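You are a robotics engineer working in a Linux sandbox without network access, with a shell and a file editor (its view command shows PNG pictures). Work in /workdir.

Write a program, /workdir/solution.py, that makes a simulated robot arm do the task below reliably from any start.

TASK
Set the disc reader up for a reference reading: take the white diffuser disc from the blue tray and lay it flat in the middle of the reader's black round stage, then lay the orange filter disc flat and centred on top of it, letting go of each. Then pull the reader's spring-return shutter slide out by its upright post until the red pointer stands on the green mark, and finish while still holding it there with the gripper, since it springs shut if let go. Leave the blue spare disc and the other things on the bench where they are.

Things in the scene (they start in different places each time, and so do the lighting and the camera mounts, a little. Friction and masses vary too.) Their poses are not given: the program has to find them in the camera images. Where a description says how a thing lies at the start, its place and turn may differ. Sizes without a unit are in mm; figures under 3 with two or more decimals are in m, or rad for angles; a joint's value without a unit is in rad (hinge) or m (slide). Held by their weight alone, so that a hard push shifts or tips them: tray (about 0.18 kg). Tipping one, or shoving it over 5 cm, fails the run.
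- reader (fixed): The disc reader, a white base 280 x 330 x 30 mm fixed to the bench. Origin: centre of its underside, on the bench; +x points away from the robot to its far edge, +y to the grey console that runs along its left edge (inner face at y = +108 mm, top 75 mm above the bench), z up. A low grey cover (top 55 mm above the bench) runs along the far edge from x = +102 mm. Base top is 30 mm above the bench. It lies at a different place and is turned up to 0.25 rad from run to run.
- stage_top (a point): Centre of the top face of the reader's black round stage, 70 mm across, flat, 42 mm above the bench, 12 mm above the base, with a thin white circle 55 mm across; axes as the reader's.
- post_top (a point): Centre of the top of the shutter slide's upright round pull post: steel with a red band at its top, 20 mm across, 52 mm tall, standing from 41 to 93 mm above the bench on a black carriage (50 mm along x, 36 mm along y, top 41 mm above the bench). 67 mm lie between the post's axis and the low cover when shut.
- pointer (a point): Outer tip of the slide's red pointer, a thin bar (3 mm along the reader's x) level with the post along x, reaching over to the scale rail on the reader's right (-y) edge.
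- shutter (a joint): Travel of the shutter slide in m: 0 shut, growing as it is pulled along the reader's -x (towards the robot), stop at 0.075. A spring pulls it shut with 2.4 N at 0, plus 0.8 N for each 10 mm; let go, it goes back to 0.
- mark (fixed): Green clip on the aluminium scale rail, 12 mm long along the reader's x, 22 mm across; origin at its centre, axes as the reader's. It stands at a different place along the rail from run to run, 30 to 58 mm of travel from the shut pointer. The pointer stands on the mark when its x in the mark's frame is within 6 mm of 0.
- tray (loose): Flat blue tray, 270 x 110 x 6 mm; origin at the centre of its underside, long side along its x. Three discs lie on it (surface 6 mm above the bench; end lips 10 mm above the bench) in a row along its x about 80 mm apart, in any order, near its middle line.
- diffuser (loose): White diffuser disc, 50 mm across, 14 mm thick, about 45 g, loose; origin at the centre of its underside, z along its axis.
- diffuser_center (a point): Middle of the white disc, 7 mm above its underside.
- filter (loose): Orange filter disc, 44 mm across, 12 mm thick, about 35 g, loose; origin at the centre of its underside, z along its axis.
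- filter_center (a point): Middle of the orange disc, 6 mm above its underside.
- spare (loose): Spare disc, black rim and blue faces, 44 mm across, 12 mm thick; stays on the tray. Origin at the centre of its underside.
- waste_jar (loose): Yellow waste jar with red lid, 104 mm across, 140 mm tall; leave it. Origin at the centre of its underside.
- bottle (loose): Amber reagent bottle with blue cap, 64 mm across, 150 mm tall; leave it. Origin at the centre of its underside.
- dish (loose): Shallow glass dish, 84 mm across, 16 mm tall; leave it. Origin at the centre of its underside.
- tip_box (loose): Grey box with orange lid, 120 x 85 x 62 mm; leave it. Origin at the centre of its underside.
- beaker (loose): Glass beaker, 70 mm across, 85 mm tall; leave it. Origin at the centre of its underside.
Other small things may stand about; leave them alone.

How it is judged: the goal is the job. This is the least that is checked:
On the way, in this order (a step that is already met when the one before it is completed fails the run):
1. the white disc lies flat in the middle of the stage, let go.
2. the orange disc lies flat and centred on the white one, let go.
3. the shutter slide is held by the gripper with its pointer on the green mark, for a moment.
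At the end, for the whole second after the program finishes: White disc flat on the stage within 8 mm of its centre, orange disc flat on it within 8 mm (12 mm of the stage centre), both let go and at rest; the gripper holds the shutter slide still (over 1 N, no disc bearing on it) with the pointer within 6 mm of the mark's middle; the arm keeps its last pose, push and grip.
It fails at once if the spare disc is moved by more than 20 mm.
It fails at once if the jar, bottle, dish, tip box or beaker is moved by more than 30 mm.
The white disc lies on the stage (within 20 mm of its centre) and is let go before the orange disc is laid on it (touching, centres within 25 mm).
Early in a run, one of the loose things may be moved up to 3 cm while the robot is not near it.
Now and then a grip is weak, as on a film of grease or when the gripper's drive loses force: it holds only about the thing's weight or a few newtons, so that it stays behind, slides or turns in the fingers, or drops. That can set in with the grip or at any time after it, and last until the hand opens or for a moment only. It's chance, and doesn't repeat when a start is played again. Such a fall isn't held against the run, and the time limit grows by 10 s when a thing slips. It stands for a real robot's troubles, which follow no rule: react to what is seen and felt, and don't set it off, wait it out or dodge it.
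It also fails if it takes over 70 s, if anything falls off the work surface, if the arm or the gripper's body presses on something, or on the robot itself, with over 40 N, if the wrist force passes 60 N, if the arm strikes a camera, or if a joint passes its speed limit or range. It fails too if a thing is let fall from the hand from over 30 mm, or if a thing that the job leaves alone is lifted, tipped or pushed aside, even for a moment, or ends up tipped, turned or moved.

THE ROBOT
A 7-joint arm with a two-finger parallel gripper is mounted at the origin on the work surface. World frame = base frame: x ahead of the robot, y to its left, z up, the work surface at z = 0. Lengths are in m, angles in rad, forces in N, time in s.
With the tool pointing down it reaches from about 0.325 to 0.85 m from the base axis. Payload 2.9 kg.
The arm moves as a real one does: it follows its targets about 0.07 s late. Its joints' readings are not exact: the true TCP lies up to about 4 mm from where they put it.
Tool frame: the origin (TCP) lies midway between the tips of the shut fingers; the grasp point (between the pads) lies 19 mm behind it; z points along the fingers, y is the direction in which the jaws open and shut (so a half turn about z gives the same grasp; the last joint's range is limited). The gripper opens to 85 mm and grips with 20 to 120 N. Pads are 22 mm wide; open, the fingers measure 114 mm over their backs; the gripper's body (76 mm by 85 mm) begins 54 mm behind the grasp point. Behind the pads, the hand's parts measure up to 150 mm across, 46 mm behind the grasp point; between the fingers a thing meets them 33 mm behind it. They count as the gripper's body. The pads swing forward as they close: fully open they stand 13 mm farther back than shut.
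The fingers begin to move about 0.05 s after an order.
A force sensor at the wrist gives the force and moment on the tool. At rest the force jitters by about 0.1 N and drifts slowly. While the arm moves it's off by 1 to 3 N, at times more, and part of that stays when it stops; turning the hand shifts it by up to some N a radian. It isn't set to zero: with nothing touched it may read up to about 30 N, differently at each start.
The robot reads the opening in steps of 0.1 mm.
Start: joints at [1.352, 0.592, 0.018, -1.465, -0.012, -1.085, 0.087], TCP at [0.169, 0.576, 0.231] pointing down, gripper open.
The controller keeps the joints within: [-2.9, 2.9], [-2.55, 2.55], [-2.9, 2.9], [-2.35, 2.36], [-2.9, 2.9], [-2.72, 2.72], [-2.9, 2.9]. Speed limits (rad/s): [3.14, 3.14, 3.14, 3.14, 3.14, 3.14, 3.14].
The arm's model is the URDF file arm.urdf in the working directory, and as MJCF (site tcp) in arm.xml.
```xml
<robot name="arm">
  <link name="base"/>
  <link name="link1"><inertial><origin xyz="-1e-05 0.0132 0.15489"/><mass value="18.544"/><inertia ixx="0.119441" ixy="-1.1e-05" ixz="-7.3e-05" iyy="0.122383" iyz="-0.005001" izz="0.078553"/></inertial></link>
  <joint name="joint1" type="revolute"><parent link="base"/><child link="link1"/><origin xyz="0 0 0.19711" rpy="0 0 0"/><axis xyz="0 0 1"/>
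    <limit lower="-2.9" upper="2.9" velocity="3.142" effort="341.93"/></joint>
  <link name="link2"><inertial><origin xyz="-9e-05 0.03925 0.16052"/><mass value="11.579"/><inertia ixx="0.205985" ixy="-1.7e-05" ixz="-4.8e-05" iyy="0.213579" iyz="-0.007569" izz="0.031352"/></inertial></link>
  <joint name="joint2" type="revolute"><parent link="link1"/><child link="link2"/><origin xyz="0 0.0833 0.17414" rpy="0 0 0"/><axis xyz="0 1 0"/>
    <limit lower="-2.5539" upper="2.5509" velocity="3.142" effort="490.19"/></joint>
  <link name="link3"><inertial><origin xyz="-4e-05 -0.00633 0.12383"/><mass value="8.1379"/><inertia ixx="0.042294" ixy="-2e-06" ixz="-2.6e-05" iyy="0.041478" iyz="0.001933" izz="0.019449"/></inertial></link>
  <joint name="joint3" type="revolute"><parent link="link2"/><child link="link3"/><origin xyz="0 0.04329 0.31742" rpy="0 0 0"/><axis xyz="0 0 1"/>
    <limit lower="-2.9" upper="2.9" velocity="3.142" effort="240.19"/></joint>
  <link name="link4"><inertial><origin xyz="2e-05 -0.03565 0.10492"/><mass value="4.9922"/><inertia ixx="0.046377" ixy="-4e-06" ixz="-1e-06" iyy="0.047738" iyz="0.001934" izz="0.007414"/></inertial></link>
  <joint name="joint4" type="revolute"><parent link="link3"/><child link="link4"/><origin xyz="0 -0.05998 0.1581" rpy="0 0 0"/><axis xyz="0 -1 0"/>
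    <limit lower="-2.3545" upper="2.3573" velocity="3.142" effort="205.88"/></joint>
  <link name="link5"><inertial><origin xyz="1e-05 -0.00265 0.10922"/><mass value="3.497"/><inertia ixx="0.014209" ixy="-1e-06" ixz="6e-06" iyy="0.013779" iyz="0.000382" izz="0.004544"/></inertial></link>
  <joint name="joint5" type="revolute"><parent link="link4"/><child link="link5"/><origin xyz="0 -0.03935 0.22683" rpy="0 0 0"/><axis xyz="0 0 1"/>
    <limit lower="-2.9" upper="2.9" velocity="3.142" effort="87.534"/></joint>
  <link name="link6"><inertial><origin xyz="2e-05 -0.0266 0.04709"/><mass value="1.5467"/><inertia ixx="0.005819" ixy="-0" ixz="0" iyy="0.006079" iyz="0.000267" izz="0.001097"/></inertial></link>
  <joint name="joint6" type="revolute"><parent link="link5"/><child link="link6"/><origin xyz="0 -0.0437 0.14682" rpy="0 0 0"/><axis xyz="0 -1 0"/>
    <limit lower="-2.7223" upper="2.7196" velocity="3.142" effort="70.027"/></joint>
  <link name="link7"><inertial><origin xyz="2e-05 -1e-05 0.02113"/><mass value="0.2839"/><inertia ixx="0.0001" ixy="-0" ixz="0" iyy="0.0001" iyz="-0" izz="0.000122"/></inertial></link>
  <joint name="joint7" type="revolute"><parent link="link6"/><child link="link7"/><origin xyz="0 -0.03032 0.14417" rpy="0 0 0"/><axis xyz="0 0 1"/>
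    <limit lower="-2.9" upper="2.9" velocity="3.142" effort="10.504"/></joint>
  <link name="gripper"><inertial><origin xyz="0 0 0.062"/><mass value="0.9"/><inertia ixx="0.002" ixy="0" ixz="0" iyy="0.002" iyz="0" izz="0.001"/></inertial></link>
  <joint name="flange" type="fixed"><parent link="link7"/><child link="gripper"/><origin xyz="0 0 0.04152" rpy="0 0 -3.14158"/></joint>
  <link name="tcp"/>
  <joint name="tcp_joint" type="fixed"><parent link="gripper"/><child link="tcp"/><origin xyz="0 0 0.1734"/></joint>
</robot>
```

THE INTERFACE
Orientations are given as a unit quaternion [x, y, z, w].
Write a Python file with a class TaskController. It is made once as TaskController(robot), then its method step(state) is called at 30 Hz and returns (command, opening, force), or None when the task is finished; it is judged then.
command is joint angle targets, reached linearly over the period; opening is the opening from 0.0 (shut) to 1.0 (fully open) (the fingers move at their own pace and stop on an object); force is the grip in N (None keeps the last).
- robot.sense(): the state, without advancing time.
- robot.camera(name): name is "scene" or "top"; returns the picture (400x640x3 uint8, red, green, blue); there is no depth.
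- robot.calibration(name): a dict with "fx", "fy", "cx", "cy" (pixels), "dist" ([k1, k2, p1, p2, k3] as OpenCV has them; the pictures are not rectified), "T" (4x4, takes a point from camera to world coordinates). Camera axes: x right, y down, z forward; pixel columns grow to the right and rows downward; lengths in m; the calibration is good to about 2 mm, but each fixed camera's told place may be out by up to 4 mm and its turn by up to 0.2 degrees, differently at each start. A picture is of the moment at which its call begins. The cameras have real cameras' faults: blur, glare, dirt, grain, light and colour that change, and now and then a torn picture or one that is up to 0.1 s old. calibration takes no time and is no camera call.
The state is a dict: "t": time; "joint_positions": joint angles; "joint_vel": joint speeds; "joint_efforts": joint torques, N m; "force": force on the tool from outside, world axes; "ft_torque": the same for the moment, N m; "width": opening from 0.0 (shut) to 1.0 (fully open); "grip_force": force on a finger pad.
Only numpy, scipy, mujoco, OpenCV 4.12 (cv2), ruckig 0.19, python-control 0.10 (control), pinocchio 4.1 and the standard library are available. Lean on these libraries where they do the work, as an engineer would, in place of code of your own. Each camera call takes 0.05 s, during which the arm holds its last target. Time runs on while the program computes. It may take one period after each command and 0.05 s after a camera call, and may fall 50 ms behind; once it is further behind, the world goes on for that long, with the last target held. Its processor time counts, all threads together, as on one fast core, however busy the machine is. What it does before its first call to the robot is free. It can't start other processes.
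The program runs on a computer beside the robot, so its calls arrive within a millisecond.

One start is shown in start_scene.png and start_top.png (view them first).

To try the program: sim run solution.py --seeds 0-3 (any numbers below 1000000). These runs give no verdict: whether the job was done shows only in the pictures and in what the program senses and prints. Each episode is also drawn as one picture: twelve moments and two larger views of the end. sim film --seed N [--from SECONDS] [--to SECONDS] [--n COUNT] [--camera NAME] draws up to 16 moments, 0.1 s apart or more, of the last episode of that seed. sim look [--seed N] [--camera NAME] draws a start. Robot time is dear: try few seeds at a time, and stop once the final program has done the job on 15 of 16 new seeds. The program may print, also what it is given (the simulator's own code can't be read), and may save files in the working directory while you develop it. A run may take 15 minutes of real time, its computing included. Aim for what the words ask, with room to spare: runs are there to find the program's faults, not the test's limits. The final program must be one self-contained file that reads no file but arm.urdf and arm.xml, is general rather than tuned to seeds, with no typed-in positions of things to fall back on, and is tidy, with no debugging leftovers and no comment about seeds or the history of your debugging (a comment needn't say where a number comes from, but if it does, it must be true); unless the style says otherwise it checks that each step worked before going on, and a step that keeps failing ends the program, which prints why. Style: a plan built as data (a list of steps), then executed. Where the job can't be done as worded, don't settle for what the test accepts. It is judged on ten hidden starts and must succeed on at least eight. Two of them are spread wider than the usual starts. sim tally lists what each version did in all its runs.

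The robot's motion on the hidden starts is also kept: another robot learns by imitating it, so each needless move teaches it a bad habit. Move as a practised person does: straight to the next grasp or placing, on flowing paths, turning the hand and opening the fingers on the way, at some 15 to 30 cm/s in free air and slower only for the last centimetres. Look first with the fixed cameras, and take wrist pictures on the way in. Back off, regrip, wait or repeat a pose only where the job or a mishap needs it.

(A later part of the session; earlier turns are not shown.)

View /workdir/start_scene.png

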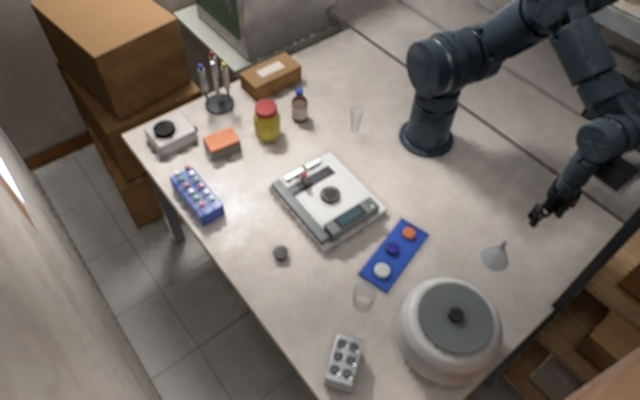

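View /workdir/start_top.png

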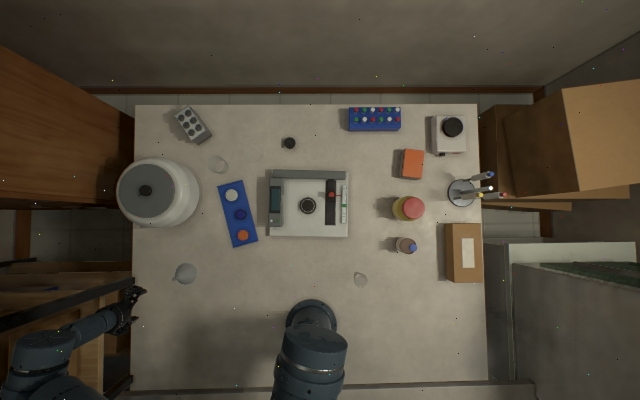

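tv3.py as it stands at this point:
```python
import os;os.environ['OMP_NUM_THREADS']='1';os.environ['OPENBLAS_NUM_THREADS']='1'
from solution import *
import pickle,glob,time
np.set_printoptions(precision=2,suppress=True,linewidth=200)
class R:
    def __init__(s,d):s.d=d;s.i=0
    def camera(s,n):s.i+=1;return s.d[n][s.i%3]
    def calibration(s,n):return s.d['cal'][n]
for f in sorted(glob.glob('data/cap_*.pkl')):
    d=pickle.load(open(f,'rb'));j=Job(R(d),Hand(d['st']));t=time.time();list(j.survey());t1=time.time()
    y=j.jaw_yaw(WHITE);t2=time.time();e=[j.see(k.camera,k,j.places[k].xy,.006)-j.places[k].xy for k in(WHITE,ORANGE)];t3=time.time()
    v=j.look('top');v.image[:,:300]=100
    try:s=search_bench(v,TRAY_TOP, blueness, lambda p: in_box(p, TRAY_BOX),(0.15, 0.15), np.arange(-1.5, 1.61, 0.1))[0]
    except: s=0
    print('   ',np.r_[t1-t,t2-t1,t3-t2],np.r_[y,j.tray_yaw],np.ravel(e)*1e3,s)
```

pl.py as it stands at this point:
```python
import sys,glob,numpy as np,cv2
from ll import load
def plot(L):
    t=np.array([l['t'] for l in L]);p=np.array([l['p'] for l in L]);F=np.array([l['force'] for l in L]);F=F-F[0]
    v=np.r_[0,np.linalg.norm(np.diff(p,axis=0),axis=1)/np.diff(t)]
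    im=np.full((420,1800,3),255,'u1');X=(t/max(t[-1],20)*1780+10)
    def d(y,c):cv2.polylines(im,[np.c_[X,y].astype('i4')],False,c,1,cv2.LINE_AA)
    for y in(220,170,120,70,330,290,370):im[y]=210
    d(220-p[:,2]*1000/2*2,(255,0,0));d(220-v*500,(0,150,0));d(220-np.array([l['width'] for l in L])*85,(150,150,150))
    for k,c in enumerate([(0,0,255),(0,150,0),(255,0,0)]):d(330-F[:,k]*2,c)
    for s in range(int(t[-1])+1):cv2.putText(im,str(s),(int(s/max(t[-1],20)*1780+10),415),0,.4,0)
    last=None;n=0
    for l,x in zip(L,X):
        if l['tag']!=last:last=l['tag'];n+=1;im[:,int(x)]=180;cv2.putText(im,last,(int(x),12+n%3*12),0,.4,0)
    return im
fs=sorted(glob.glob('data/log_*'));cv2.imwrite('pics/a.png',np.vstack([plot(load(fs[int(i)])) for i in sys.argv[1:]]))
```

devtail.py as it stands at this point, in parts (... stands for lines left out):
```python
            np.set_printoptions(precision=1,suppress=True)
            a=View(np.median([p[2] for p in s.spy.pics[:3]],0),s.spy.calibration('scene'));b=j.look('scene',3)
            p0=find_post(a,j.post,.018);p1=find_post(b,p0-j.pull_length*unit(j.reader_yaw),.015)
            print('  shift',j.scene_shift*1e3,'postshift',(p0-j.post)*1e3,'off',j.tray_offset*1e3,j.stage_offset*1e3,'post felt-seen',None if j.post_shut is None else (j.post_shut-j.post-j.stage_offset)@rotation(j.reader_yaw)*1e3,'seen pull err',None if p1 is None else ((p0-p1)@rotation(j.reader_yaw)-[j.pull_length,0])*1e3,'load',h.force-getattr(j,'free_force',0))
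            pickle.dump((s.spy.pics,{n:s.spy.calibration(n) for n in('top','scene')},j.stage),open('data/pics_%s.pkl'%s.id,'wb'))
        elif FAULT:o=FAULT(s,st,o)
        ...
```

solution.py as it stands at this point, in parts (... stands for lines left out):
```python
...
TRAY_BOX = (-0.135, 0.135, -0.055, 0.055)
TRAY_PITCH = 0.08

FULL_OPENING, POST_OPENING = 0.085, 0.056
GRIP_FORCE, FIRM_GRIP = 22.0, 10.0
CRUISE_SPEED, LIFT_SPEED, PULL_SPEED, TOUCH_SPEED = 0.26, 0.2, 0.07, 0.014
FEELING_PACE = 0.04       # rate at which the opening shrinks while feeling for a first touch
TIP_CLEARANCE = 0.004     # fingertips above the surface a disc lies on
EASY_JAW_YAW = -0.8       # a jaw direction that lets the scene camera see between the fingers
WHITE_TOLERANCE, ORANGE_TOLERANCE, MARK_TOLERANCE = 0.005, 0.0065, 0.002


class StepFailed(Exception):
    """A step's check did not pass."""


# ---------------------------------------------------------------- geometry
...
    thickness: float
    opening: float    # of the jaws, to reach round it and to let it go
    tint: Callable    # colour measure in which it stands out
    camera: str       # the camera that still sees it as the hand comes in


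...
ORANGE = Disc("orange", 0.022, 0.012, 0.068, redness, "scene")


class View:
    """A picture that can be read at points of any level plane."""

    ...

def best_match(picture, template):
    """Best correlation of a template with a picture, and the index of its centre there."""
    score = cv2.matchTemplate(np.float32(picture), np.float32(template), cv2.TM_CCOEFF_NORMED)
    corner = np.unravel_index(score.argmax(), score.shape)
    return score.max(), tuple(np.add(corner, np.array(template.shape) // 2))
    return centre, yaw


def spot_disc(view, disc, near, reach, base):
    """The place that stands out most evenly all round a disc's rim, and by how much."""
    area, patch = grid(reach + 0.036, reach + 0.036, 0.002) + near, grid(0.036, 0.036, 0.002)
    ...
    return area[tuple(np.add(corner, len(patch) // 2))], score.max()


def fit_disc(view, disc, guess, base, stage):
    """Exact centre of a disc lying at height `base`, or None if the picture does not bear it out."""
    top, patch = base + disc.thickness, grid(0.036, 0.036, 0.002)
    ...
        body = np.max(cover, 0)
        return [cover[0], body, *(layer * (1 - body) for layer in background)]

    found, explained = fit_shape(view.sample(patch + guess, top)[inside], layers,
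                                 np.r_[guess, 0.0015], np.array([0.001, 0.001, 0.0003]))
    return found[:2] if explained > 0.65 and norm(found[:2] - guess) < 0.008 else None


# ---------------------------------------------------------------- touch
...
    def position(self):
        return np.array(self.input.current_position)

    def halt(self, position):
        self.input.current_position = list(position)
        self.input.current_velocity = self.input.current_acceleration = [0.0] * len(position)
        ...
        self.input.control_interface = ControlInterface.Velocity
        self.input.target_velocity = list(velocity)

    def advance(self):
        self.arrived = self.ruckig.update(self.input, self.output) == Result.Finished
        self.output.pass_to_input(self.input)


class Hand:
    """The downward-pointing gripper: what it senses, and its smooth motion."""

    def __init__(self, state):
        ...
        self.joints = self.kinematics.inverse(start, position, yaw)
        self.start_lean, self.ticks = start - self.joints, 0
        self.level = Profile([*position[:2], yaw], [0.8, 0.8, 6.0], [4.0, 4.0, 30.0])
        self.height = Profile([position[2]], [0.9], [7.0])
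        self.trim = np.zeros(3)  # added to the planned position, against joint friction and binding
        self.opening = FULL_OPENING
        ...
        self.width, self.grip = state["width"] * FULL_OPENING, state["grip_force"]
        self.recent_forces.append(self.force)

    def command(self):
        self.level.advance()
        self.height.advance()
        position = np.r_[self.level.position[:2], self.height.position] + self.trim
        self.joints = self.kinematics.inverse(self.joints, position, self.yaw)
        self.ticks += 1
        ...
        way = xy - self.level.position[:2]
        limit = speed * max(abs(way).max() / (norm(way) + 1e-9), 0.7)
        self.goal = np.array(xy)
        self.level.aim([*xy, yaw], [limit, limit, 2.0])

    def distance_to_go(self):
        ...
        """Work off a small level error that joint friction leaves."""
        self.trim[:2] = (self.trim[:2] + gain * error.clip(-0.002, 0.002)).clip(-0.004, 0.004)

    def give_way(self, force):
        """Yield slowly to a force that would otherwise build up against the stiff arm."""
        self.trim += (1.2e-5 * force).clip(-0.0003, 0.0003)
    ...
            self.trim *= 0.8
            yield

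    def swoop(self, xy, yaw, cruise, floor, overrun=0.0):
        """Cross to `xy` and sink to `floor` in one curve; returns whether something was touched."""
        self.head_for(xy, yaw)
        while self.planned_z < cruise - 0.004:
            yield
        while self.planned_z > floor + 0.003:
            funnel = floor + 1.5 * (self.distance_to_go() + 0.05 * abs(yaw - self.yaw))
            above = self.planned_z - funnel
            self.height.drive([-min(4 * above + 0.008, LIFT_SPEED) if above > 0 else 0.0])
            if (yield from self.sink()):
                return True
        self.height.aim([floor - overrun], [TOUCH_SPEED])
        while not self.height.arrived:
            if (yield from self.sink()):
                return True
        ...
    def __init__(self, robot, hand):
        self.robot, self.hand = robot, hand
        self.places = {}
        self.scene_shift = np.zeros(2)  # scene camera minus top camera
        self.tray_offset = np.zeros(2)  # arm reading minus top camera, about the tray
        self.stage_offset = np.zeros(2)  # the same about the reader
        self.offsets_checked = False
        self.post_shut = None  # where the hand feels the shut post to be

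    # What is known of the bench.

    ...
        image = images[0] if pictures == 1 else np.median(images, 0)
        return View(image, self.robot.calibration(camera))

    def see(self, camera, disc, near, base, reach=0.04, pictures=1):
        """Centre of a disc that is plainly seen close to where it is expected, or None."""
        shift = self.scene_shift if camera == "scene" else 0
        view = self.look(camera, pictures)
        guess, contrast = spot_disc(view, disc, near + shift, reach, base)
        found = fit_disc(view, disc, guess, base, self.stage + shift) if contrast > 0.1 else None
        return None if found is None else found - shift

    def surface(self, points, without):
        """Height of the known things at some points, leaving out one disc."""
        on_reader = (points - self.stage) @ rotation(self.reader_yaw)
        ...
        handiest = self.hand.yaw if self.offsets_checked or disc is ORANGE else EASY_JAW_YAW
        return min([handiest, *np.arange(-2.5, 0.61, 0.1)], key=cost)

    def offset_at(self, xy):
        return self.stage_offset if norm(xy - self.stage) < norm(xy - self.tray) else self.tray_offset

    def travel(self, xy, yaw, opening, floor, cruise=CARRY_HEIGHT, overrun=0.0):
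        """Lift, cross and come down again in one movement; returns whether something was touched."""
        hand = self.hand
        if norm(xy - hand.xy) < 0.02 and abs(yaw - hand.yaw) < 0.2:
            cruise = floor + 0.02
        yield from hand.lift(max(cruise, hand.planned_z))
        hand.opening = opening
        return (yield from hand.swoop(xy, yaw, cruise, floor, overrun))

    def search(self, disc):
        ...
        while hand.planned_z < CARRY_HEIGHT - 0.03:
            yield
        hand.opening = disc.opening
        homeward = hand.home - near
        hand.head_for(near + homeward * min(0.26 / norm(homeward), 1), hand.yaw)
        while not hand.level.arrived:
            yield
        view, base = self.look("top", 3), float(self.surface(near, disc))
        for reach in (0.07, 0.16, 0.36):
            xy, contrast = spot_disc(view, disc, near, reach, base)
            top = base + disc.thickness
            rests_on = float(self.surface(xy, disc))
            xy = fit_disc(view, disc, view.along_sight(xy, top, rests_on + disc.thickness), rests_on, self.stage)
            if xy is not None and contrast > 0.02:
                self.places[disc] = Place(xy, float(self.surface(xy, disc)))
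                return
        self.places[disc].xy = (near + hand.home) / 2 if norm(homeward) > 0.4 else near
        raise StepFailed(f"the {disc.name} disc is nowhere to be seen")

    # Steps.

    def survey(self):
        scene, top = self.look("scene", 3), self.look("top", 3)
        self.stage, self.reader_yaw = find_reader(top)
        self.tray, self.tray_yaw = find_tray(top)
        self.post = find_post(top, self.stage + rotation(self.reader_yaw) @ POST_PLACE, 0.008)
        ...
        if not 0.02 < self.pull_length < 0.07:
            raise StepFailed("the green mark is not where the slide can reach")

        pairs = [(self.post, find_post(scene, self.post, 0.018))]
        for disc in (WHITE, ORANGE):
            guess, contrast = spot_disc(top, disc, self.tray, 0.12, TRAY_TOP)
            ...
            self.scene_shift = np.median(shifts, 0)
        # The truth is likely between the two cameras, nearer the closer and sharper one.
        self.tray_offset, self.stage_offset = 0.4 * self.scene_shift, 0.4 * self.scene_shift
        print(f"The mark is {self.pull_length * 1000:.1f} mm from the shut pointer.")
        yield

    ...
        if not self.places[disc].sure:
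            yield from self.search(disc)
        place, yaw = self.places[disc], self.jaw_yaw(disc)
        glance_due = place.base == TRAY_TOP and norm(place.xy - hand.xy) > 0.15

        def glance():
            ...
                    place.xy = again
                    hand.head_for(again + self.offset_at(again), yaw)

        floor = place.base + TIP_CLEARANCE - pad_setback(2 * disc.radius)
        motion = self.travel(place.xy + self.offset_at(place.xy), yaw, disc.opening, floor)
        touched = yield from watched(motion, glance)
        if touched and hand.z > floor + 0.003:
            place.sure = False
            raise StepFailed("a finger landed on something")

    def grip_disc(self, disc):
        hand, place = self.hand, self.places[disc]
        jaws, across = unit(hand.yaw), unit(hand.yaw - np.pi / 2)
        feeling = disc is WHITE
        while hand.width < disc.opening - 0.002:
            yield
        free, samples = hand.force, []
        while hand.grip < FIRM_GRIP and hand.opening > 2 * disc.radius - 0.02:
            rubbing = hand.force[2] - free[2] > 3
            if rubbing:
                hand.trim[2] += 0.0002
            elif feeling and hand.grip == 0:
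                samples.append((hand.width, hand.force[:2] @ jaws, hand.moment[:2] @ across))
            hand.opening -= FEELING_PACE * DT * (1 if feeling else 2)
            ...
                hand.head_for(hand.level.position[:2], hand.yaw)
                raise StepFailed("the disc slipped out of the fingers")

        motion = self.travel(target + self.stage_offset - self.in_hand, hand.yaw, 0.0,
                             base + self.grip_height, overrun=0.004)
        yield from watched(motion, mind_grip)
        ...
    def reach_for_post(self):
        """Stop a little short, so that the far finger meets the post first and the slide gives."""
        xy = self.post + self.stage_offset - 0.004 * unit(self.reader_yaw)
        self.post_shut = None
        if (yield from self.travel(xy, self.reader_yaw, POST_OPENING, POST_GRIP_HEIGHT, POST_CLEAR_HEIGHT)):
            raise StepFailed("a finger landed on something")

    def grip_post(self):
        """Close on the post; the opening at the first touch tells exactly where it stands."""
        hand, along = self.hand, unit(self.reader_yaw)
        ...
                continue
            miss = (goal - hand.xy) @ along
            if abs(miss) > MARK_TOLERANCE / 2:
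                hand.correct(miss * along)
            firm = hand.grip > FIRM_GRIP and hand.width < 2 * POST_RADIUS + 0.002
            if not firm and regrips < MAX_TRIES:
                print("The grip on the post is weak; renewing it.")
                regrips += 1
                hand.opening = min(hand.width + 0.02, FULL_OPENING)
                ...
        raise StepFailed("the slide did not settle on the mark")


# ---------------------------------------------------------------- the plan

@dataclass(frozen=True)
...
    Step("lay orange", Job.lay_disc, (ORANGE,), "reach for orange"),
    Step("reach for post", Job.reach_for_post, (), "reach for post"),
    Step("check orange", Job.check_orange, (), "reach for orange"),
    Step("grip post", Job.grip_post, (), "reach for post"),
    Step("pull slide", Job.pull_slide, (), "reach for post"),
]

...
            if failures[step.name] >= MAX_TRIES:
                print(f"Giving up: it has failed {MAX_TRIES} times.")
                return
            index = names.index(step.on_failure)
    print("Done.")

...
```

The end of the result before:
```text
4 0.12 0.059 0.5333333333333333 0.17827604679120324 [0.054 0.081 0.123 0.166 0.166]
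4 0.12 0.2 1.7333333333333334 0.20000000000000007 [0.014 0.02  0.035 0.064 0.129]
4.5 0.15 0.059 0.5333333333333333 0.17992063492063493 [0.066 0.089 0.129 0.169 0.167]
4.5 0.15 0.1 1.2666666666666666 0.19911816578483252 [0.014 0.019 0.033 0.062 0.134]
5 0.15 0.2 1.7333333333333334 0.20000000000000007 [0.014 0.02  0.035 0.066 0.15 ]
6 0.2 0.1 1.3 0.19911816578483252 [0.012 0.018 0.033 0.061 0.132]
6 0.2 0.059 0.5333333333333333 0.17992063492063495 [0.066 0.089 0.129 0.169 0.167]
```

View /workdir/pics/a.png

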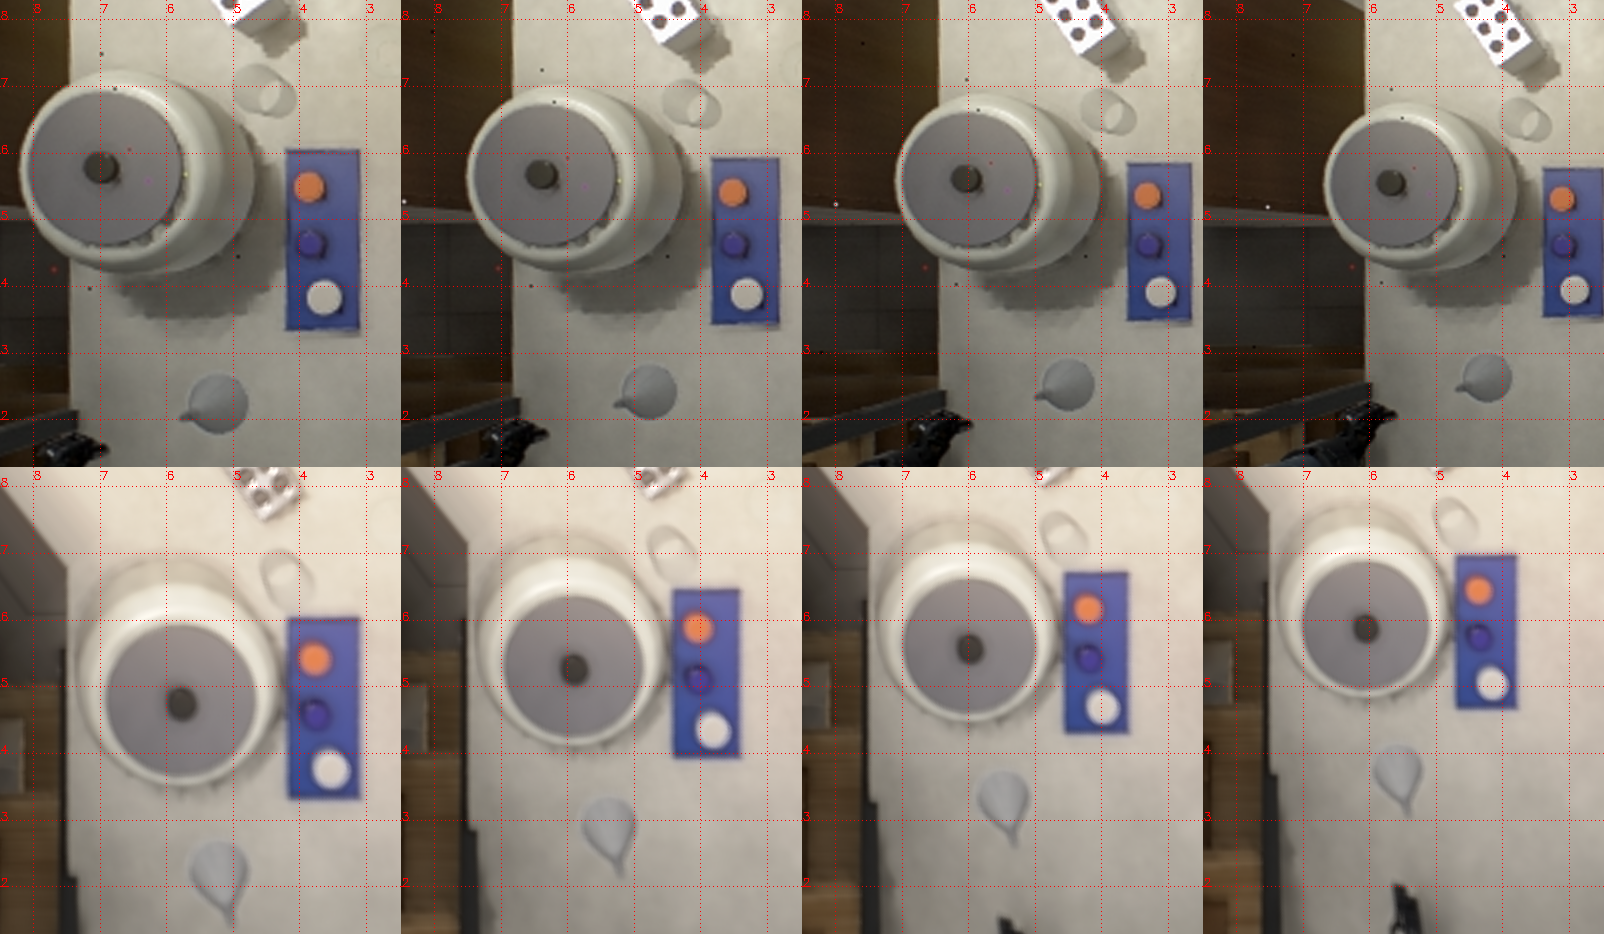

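```bash
cd /workdir; cat > ed.py <<'E'
s=open('solution.py').read()
def R(a,b,n=1):
    global s
    assert s.count(a)>=1,a
    s=s.replace(a,b)
def B(a,z,b):
    global s
    i=s.index(a);j=s.index(z,i);s=s[:i]+b+s[j:]
R("FULL_OPENING, POST_OPENING = 0.085, 0.056","FULL_OPENING, POST_OPENING, CAGE_OPENING = 0.085, 0.056, 0.022")
R("0.26, 0.2, 0.07, 0.014","0.26, 0.2, 0.07, 0.015")
R("WHITE_TOLERANCE,","WRIST_LEVER = 0.16        # from the force sensor to the pads\nWHITE_TOLERANCE,")
R("0.005, 0.0065, 0.002","0.005, 0.0065, 0.003")
B("    camera: str ","class View",'''    glances: tuple    # (camera, distance still to go): looks at it on the way in, while it is in sight


WHITE = Disc("white", 0.025, 0.014, 0.078, whiteness, (("top", 0.21),))
ORANGE = Disc("orange", 0.022, 0.012, 0.068, redness, (("scene", np.inf), ("scene", 0.032)))


''')
R('''    score = cv2.matchTemplate(np.float32(picture), np''','''    dither = 0.01 * (np.indices(picture.shape).sum(0) % 2)  # keeps the score defined on flat glare
    score = cv2.matchTemplate(np.float32(picture + dither), np''')
B("def spot_disc","def fit_disc",'''def rim_contrast(view, disc, near, reach, base):
    """Places around `near`, and how well each stands out all round as the disc would."""
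    area, patch = grid(reach + 0.036, reach + 0.036, 0.002) + near, grid(0.036, 0.036, 0.002)
    picture = np.float32(disc.tint(view.sample(area, base + disc.thickness)))
    beyond_rim = norm(patch) - disc.radius
    sectors = np.arctan2(patch[..., 1], patch[..., 0]) // (np.pi / 4) % 8
    contrasts = []
    for sector in range(8):
        inner = (sectors == sector) & (beyond_rim < -0.002)
        outer = (sectors == sector) & (beyond_rim > 0.002) & (beyond_rim < 0.009)
        kernel = np.float32(inner / inner.sum() - outer / outer.sum())
        contrasts.append(cv2.matchTemplate(picture, kernel, cv2.TM_CCORR))
    border = len(patch) // 2
    return area[border:-border, border:-border].reshape(-1, 2), (np.mean(contrasts, 0) - np.std(contrasts, 0)).ravel()


''')
R('''    found, explained = fit_shape(view.sample(patch + guess, top)[inside], layers,
                                 np.r_[guess, 0.0015], np.array([0.001, 0.001, 0.0003]))
    return found[:2] if explained > 0.65 and norm(found[:2] - guess) < 0.008 else None
''','''    colours = view.sample(patch + guess, top)[inside]
    if disc is ORANGE:  # By hue alone, shadows and the greys around it drop out.
        colours = colours - colours.mean(-1, keepdims=True)
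    found, explained = fit_shape(colours, layers, np.r_[guess, 0.0015], np.array([0.001, 0.001, 0.0003]))
    return found[:2] if explained > 0.65 and norm(found[:2] - guess) < 0.008 else None


def find_disc(view, disc, near, reach, base, stage):
    """Centre of a disc that is plainly seen near where it is expected, or None."""
    places, contrast = rim_contrast(view, disc, near, reach, base)
    return fit_disc(view, disc, places[contrast.argmax()], base, stage) if contrast.max() > 0.1 else None
''')
R('''    def halt(self, position):''','''    @property
    def velocity(self):
        return np.array(self.input.current_velocity)

    def halt(self, position):''')
R("[0.9], [7.0])","[0.8], [12.0])")
R("[limit, limit, 2.0]","[limit, limit, 1.7]")
R('''    def command(self):
        self.level.advance()
        self.height.advance()
''','''    def advance(self):
        self.level.advance()
        self.height.advance()

    def command(self):
        self.advance()
''')
B("    def give_way","    def lift",'''    def stay(self):
        """Make the present pose the target, so that the joints stop straining towards another."""
        self.trim = np.r_[self.xy - self.level.position[:2], self.z - self.planned_z]

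    def give_way(self, force):
        """Yield slowly to a force that would otherwise build up against the stiff arm."""
        self.trim += (1.2e-5 * force).clip(-0.0003, 0.0003)

''')
B("        while self.planned_z < cruise - 0.004:","            if (yield from self.sink()):",'''        while self.planned_z < cruise - 0.004:
            yield
        while self.planned_z > floor + 0.003:
            funnel = floor + 0.9 * (self.distance_to_go() + 0.05 * abs(yaw - self.yaw))
            above = self.planned_z + 0.12 * self.height.velocity[0] - funnel
            self.height.drive([-min(4.5 * above + 0.01, LIFT_SPEED) if above > 0 else 0.0])
''')
R("        self.scene_shift = np.zeros(2)  # scene camera minus top camera\n","")
B("    def see(self","    def surface",'''    def see(self, camera, disc, near, base, reach=0.04, pictures=1):
        """Find a disc in a new picture; the answer is in the top camera's terms."""
        shift = np.zeros(2) if camera == "top" else self.tray_shift if base == TRAY_TOP else self.stage_shift
        found = find_disc(self.look(camera, pictures), disc, near + shift, reach, base, self.stage + shift)
        return None if found is None else found - shift

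''')
R('''        if norm(xy - hand.xy) < 0.02 and abs(yaw - hand.yaw) < 0.2:
            cruise = floor + 0.02
''','''        if norm(xy - hand.xy) < 0.04 and abs(yaw - hand.yaw) < 0.2:
            cruise = floor + 0.035
''')
B("        homeward = hand.home - near","    # Steps.",'''        homeward = hand.home - near
        for share in (min(0.26 / norm(homeward), 1), 1):
            hand.head_for(near + share * homeward, hand.yaw)
            while not hand.level.arrived:
                yield
            view, base = self.look("top", 3), float(self.surface(near, disc))
            places, contrast = rim_contrast(view, disc, near, 0.3, base)
            clutter = rim_contrast(self.first_view, disc, near, 0.3, base)[1].clip(0)
            clutter[norm(places - self.first_places[disc]) < disc.radius] = 0
            score = (contrast - clutter) / (1 + norm(places - near) / 0.15)
            xy = places[score.argmax()]
            rests_on = float(self.surface(xy, disc))
            xy = view.along_sight(xy, base + disc.thickness, rests_on + disc.thickness)
            xy = fit_disc(view, disc, xy, rests_on, self.stage)
            if xy is not None and score.max() > 0.01:
                self.places[disc] = Place(xy, rests_on)
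                print(f"Found the {disc.name} disc {norm(xy - near) * 1000:.0f} mm from where it was last known.")
                return
        raise StepFailed(f"the {disc.name} disc is nowhere to be seen")

''')
B("        pairs = [(self.post","        print(f\"The mark is",'''        in_top, in_scene = {"post": self.post}, {"post": find_post(scene, self.post, 0.018)}
        for disc in (WHITE, ORANGE):
            in_top[disc] = find_disc(top, disc, self.tray, 0.12, TRAY_TOP, self.stage)
            if in_top[disc] is None:
                raise StepFailed(f"the {disc.name} disc is not on the tray")
            in_scene[disc] = find_disc(scene, disc, in_top[disc], 0.018, TRAY_TOP, self.stage)
            self.places[disc] = Place(in_top[disc], TRAY_TOP)
        self.first_view, self.first_places = top, in_top
        slots = [self.tray + k * TRAY_PITCH * unit(self.tray_yaw) for k in (-1, 0, 1)]
        self.spare = max(slots, key=lambda slot: min(norm(slot - p.xy) for p in self.places.values()))

        # Scene camera minus top camera, at the orange disc's two places.
        shifts = {thing: xy - in_top[thing] for thing, xy in in_scene.items() if xy is not None}
        shift = np.median(list(shifts.values()), 0) if shifts else np.zeros(2)
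        self.tray_shift = shifts.get(ORANGE, shift)
        self.stage_shift = (shifts.get("post", shift) + self.tray_shift) / 2
        # The truth is likely between the two cameras, nearer the closer and sharper one.
        self.tray_offset, self.stage_offset = 0.4 * shift, 0.4 * shift
''')
B("        glance_due = place.base","        touched = yield",'''        floor = place.base + TIP_CLEARANCE - pad_setback(2 * disc.radius)
        glances = list(disc.glances) if place.base == TRAY_TOP and norm(place.xy - hand.xy) > 0.15 else []
        picture_due = False

        def glance():
            """Look again on the way in, in case the disc has been moved."""
            nonlocal picture_due
            if picture_due:
                picture_due = False
                if self.has_moved(disc, glances.pop(0)[0]):
                    if hand.distance_to_go() < 0.05:
                        raise StepFailed("the disc is no longer under the hand")
                    hand.head_for(place.xy + self.offset_at(place.xy), yaw)
            elif glances and np.hypot(norm(place.xy - hand.xy), hand.z - floor) < glances[0][1]:
                picture_due = True
                hand.advance()  # The target stands still during a picture; a lead carries the arm through.

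        motion = self.travel(place.xy + self.offset_at(place.xy), yaw, disc.opening, floor)
''')
R('''    def offset_at(self''','''    def has_moved(self, disc, camera):
        """Whether two pictures running show a disc away from its known place, which is then updated."""
        place = self.places[disc]
        for _ in range(2):
            seen = self.see(camera, disc, place.xy, place.base)
            if seen is None or norm(seen - place.xy) < 0.005:
                return False
        print(f"The {disc.name} disc has been moved {norm(seen - place.xy) * 1000:.0f} mm.")
        place.xy = seen
        return True

    def offset_at(self''')
R('''        self.head_for(xy, yaw)
        while self.planned_z < cruise''','''        while self.planned_z < cruise''')
R('''    def swoop(self, xy, yaw, cruise, floor, overrun=0.0):
        """Cross to `xy` and sink to `floor` in one curve; returns whether something was touched."""
''','''    def swoop(self, xy, yaw, cruise, floor, overrun=0.0):
        """Cross to `xy` and sink to `floor` in one curve; returns whether something was touched."""
        self.head_for(xy, yaw)
''')
R('''    def travel(self, xy, yaw, opening, floor, cruise=CARRY_HEIGHT, overrun=0.0):
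        """Lift, cross and come down again in one movement; returns whether something was touched."""
        hand = self.hand
        if norm(xy - hand.xy) <''','''    def travel(self, goal, yaw, opening, floor, cruise=CARRY_HEIGHT, overrun=0.0):
        """Lift, cross to `goal()` and come down in one movement; returns whether something was touched."""
        hand = self.hand
        if norm(goal() - hand.xy) <''')
R("hand.swoop(xy, yaw,","hand.swoop(goal, yaw,")
R('''    def swoop(self, xy, yaw, cruise, floor, overrun=0.0):
        """Cross to `xy` and sink to `floor` in one curve; returns whether something was touched."""
        self.head_for(xy, yaw)
        while self.planned_z < cruise - 0.004:
            yield
        while self.planned_z > floor + 0.003:
''','''    def swoop(self, goal, yaw, cruise, floor, overrun=0.0):
        """Cross to `goal()`, which may shift, and sink to `floor`; returns whether something was touched."""
        self.head_for(goal(), yaw)
        while self.planned_z < cruise - 0.004:
            yield
        while self.planned_z > floor + 0.003:
            if norm(goal() - self.goal) > 0:
                self.head_for(goal(), yaw)
''')
R('''                if self.has_moved(disc, glances.pop(0)[0]):
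                    if hand.distance_to_go() < 0.05:
                        raise StepFailed("the disc is no longer under the hand")
                    hand.head_for(place.xy + self.offset_at(place.xy), yaw)
''','''                if self.has_moved(disc, glances.pop(0)[0]) and hand.z < floor + 0.04 > 0 and not glances:
                    raise StepFailed("the disc is no longer under the hand")
''')
R("and hand.z < floor + 0.04 > 0 and not glances:","and hand.z < floor + 0.035:")
R("self.travel(place.xy + self","self.travel(lambda: place.xy + self")
R("self.travel(target + self","self.travel(lambda: target + self")
R("self.travel(xy, self.reader_yaw, POST_OPENING, POST_GRIP_HEIGHT, POST_CLEAR_HEIGHT)):","motion):")
R("        self.post_shut = None\n        if (yield from motion):","        motion = self.travel(lambda: xy, self.reader_yaw, POST_OPENING, POST_GRIP_HEIGHT, POST_CLEAR_HEIGHT)\n        if (yield from motion):")
B("    def grip_post","# ---------------------------------------------------------------- the plan",'''    def feel_post(self):
        """Close until a finger touches the post; the opening then tells exactly where it stands."""
        hand, along, across = self.hand, unit(self.reader_yaw), unit(self.reader_yaw - np.pi / 2)
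        self.free_force, free_moment = hand.usual_force, hand.moment
        push, widths = 0.0, [hand.width]
        while abs(push) < 1.2 and hand.grip < 0.6:
            if hand.width < 2 * POST_RADIUS - 0.003:
                raise StepFailed("the post is not between the jaws")
            hand.opening = max(hand.opening - 1.25 * FEELING_PACE * DT, 0)
            yield
            widths.append(hand.width)
            push = (hand.moment - free_moment)[:2] @ across / WRIST_LEVER
        gap = max(np.mean(widths[-2:]) / 2 - POST_RADIUS, 0)
        self.post_shut = hand.xy + np.sign(push) * gap * along
        self.post_goal = self.post_shut - self.pull_length * along

    def pull_slide(self):
        """Draw the post to the mark, caged between the pads: clamped, it would bind the stiff arm."""
        hand, along = self.hand, unit(self.reader_yaw)
        hand.head_for(self.post_goal + (hand.xy - hand.level.position[:2]) * 0, self.reader_yaw, PULL_SPEED)
        for _ in pause(3.0):
            # The near finger must not press the slide against its stop.
            hand.opening = CAGE_OPENING + 2 * max((hand.xy - self.post_shut) @ along, 0)
            miss = (self.post_goal - hand.xy) @ along
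            if hand.level.arrived:
                if abs(miss) < 0.001:
                    return
                hand.correct(miss * along)
            yield

    def hold_slide(self):
        """Clamp the post, yielding across the slide, until the grip is firm and still on the mark."""
        hand, along = self.hand, unit(self.reader_yaw)
        hand.stay()
        hand.opening, steady = 0.0, 0
        for _ in pause(1.2):
            yield
            load = hand.force - self.free_force
            load[:2] -= (load[:2] @ along) * along
            hand.give_way(load)
            miss = abs((self.post_goal - hand.xy) @ along)
            firm = hand.grip > FIRM_GRIP and abs(hand.width - 2 * POST_RADIUS) < 0.003
            steady = steady + 1 if firm and miss < MARK_TOLERANCE and norm(load) < 10 else 0
            if steady * DT > 0.3:
                print(f"Holding the slide, {miss * 1000:.1f} mm from the mark by the arm's readings.")
                return
        if hand.width < 2 * POST_RADIUS - 0.003:
            raise StepFailed("the post has slipped out of the fingers", resume="reach for post")
        hand.opening = hand.width + 0.02  # The post goes on resting against the far finger.
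        yield from pause(0.25)
        raise StepFailed("the grip on the post is not firm and still")


''')
R(" + (hand.xy - hand.level.position[:2]) * 0","")
R('''    """A step's check did not pass."""
''','''    """A step's check did not pass; `resume` names a step to go on from other than the plan's usual one."""

    def __init__(self, reason, resume=None):
        super().__init__(reason)
        self.resume = resume
''')
R('''    Step("grip post", Job.grip_post, (), "reach for post"),
    Step("pull slide", Job.pull_slide, (), "reach for post"),''','''    Step("feel post", Job.feel_post, (), "reach for post"),
    Step("pull slide", Job.pull_slide, (), "pull slide"),
    Step("hold slide", Job.hold_slide, (), "pull slide"),''')
R('''                hand.correct(miss * along)
            yield
''','''                hand.correct(miss * along)
            yield
        raise StepFailed("the hand did not get to the mark")
''')
R("names.index(step.on_failure)","names.index(reason.resume or step.on_failure)")
open('solution.py','w').write(s)
E
python ed.py; sed -i "s/j.scene_shift\*1e3/j.tray_shift*1e3/; s/print('  shift'/print('  orange',getattr(j,'oseen',0),'shift'/" devtail.py
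cat >> devtail.py <<'E'
_see=Job.see
def see(self,camera,disc,near,base,*a):
    r=_see(self,camera,disc,near,base,*a);print('  see %.1f'%self.now,camera,disc.name,None if r is None else np.round((r-near)*1e3,1));return r
Job.see=see
E
sed -i "s/'orange',getattr(j,'oseen',0),//; s/  orange',getattr(j,'oseen',0),'shift/  shift/" devtail.py
python tv3.py | grep -v mark | cut -c1-90; cat solution.py devtail.py > dev.py; sim run dev.py --seeds 1-3; python pl.py -3 -2 -1
```

View /workdir/pics/a.png

```text
seed 1: ran (19.35 s, 0.17 s of it while the program computed)
  peaks (forces smoothed over 0.04 s; joint_speed as a share of its limit): {'wrist_N': 19.37, 'joint_speed': 0.64}
  printed:
    The mark is 49.4 mm from the shut pointer.
      see 1.7 top white [0.2 0.2]
      felt -0.7 n=22
      see 7.0 scene orange [0.4 0.2]
      see 9.0 scene orange [-0.3 -0.6]
      see 9.8 top white [-2.8  2.9]
    The white disc lies 4.0 mm from the middle of the stage.
      see 15.1 scene orange [2.1 1. ]
    The orange disc lies 2.3 mm from the middle of the white one.
    Holding the slide, 0.6 mm from the mark by the arm's readings.
    Done.
      shift [ 7.  -3.4] postshift [6.5 0. ] off [ 2.3 -0.7] [ 4.6 -4. ] post felt-seen [-3.2  1.5] seen pull err None load [ 6.5  1.3 -4. ]
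seed 2: ran (19.12 s, 0.17 s of it while the program computed)
  peaks (forces smoothed over 0.04 s; joint_speed as a share of its limit): {'wrist_N': 18.65, 'joint_speed': 0.63}
  printed:
    The mark is 41.1 mm from the shut pointer.
      see 2.1 top white [-0.   0.4]
      felt -0.9 n=21
      see 7.5 scene orange [ 0.1 -0. ]
      see 9.4 scene orange [ 0.8 -0.6]
      see 10.2 top white [-0.9  0.5]
    The white disc lies 1.1 mm from the middle of the stage.
      see 15.5 scene orange [1.6 2.2]
    The orange disc lies 2.7 mm from the middle of the white one.
    Holding the slide, 0.0 mm from the mark by the arm's readings.
    Done.
      shift [-4.1  5.7] postshift [-0.5 11.5] off [-1.5  2.5] [-1.2  1.7] post felt-seen [-5.  -0.1] seen pull err [ 4.2 -0.7] load [ 5.7 -0.2 -1.4]
seed 3: ran (21.32 s, 0.11 s of it while the program computed)
  peaks (forces smoothed over 0.04 s; joint_speed as a share of its limit): {'wrist_N': 13.4, 'joint_speed': 0.62}
  printed:
    The mark is 55.5 mm from the shut pointer.
      see 1.5 top white [0.1 0.2]
      felt -0.1 n=22
      see 7.7 scene orange [-0.2 -0.2]
      see 10.5 scene orange [0.3 0.4]
      see 11.2 top white [ 1.7 -2.5]
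    The white disc lies 3.0 mm from the middle of the stage.
      see 17.4 scene orange [1.  3.2]
    The orange disc lies 3.3 mm from the middle of the white one.
    Holding the slide, 0.4 mm from the mark by the arm's readings.
    Done.
      shift [1.9 1.6] postshift [3.5 3. ] off [0.1 1.3] [-1.1  3.3] post felt-seen [-1.1 -0.6] seen pull err [ 4.9 -2.7] load [ 7.1  3.3 -2.8]
seed 1 drawn, picture: /workdir/pics/film_32_1.png
seed 2 drawn, picture: /workdir/pics/film_32_2.png
seed 3 drawn, picture: /workdir/pics/film_32_3.png
3 run
Traceback (most recent call last):
  File "/workdir/tv3.py", line 11, in <module>
    y=j.jaw_yaw(WHITE);t2=time.time();e=[j.see(k.camera,k,j.places[k].xy,.006)-j.places[k].xy for k in(WHITE,ORANGE)];t3=time.time()
                                               ^^^^^^^^
AttributeError: 'Disc' object has no attribute 'camera'
```

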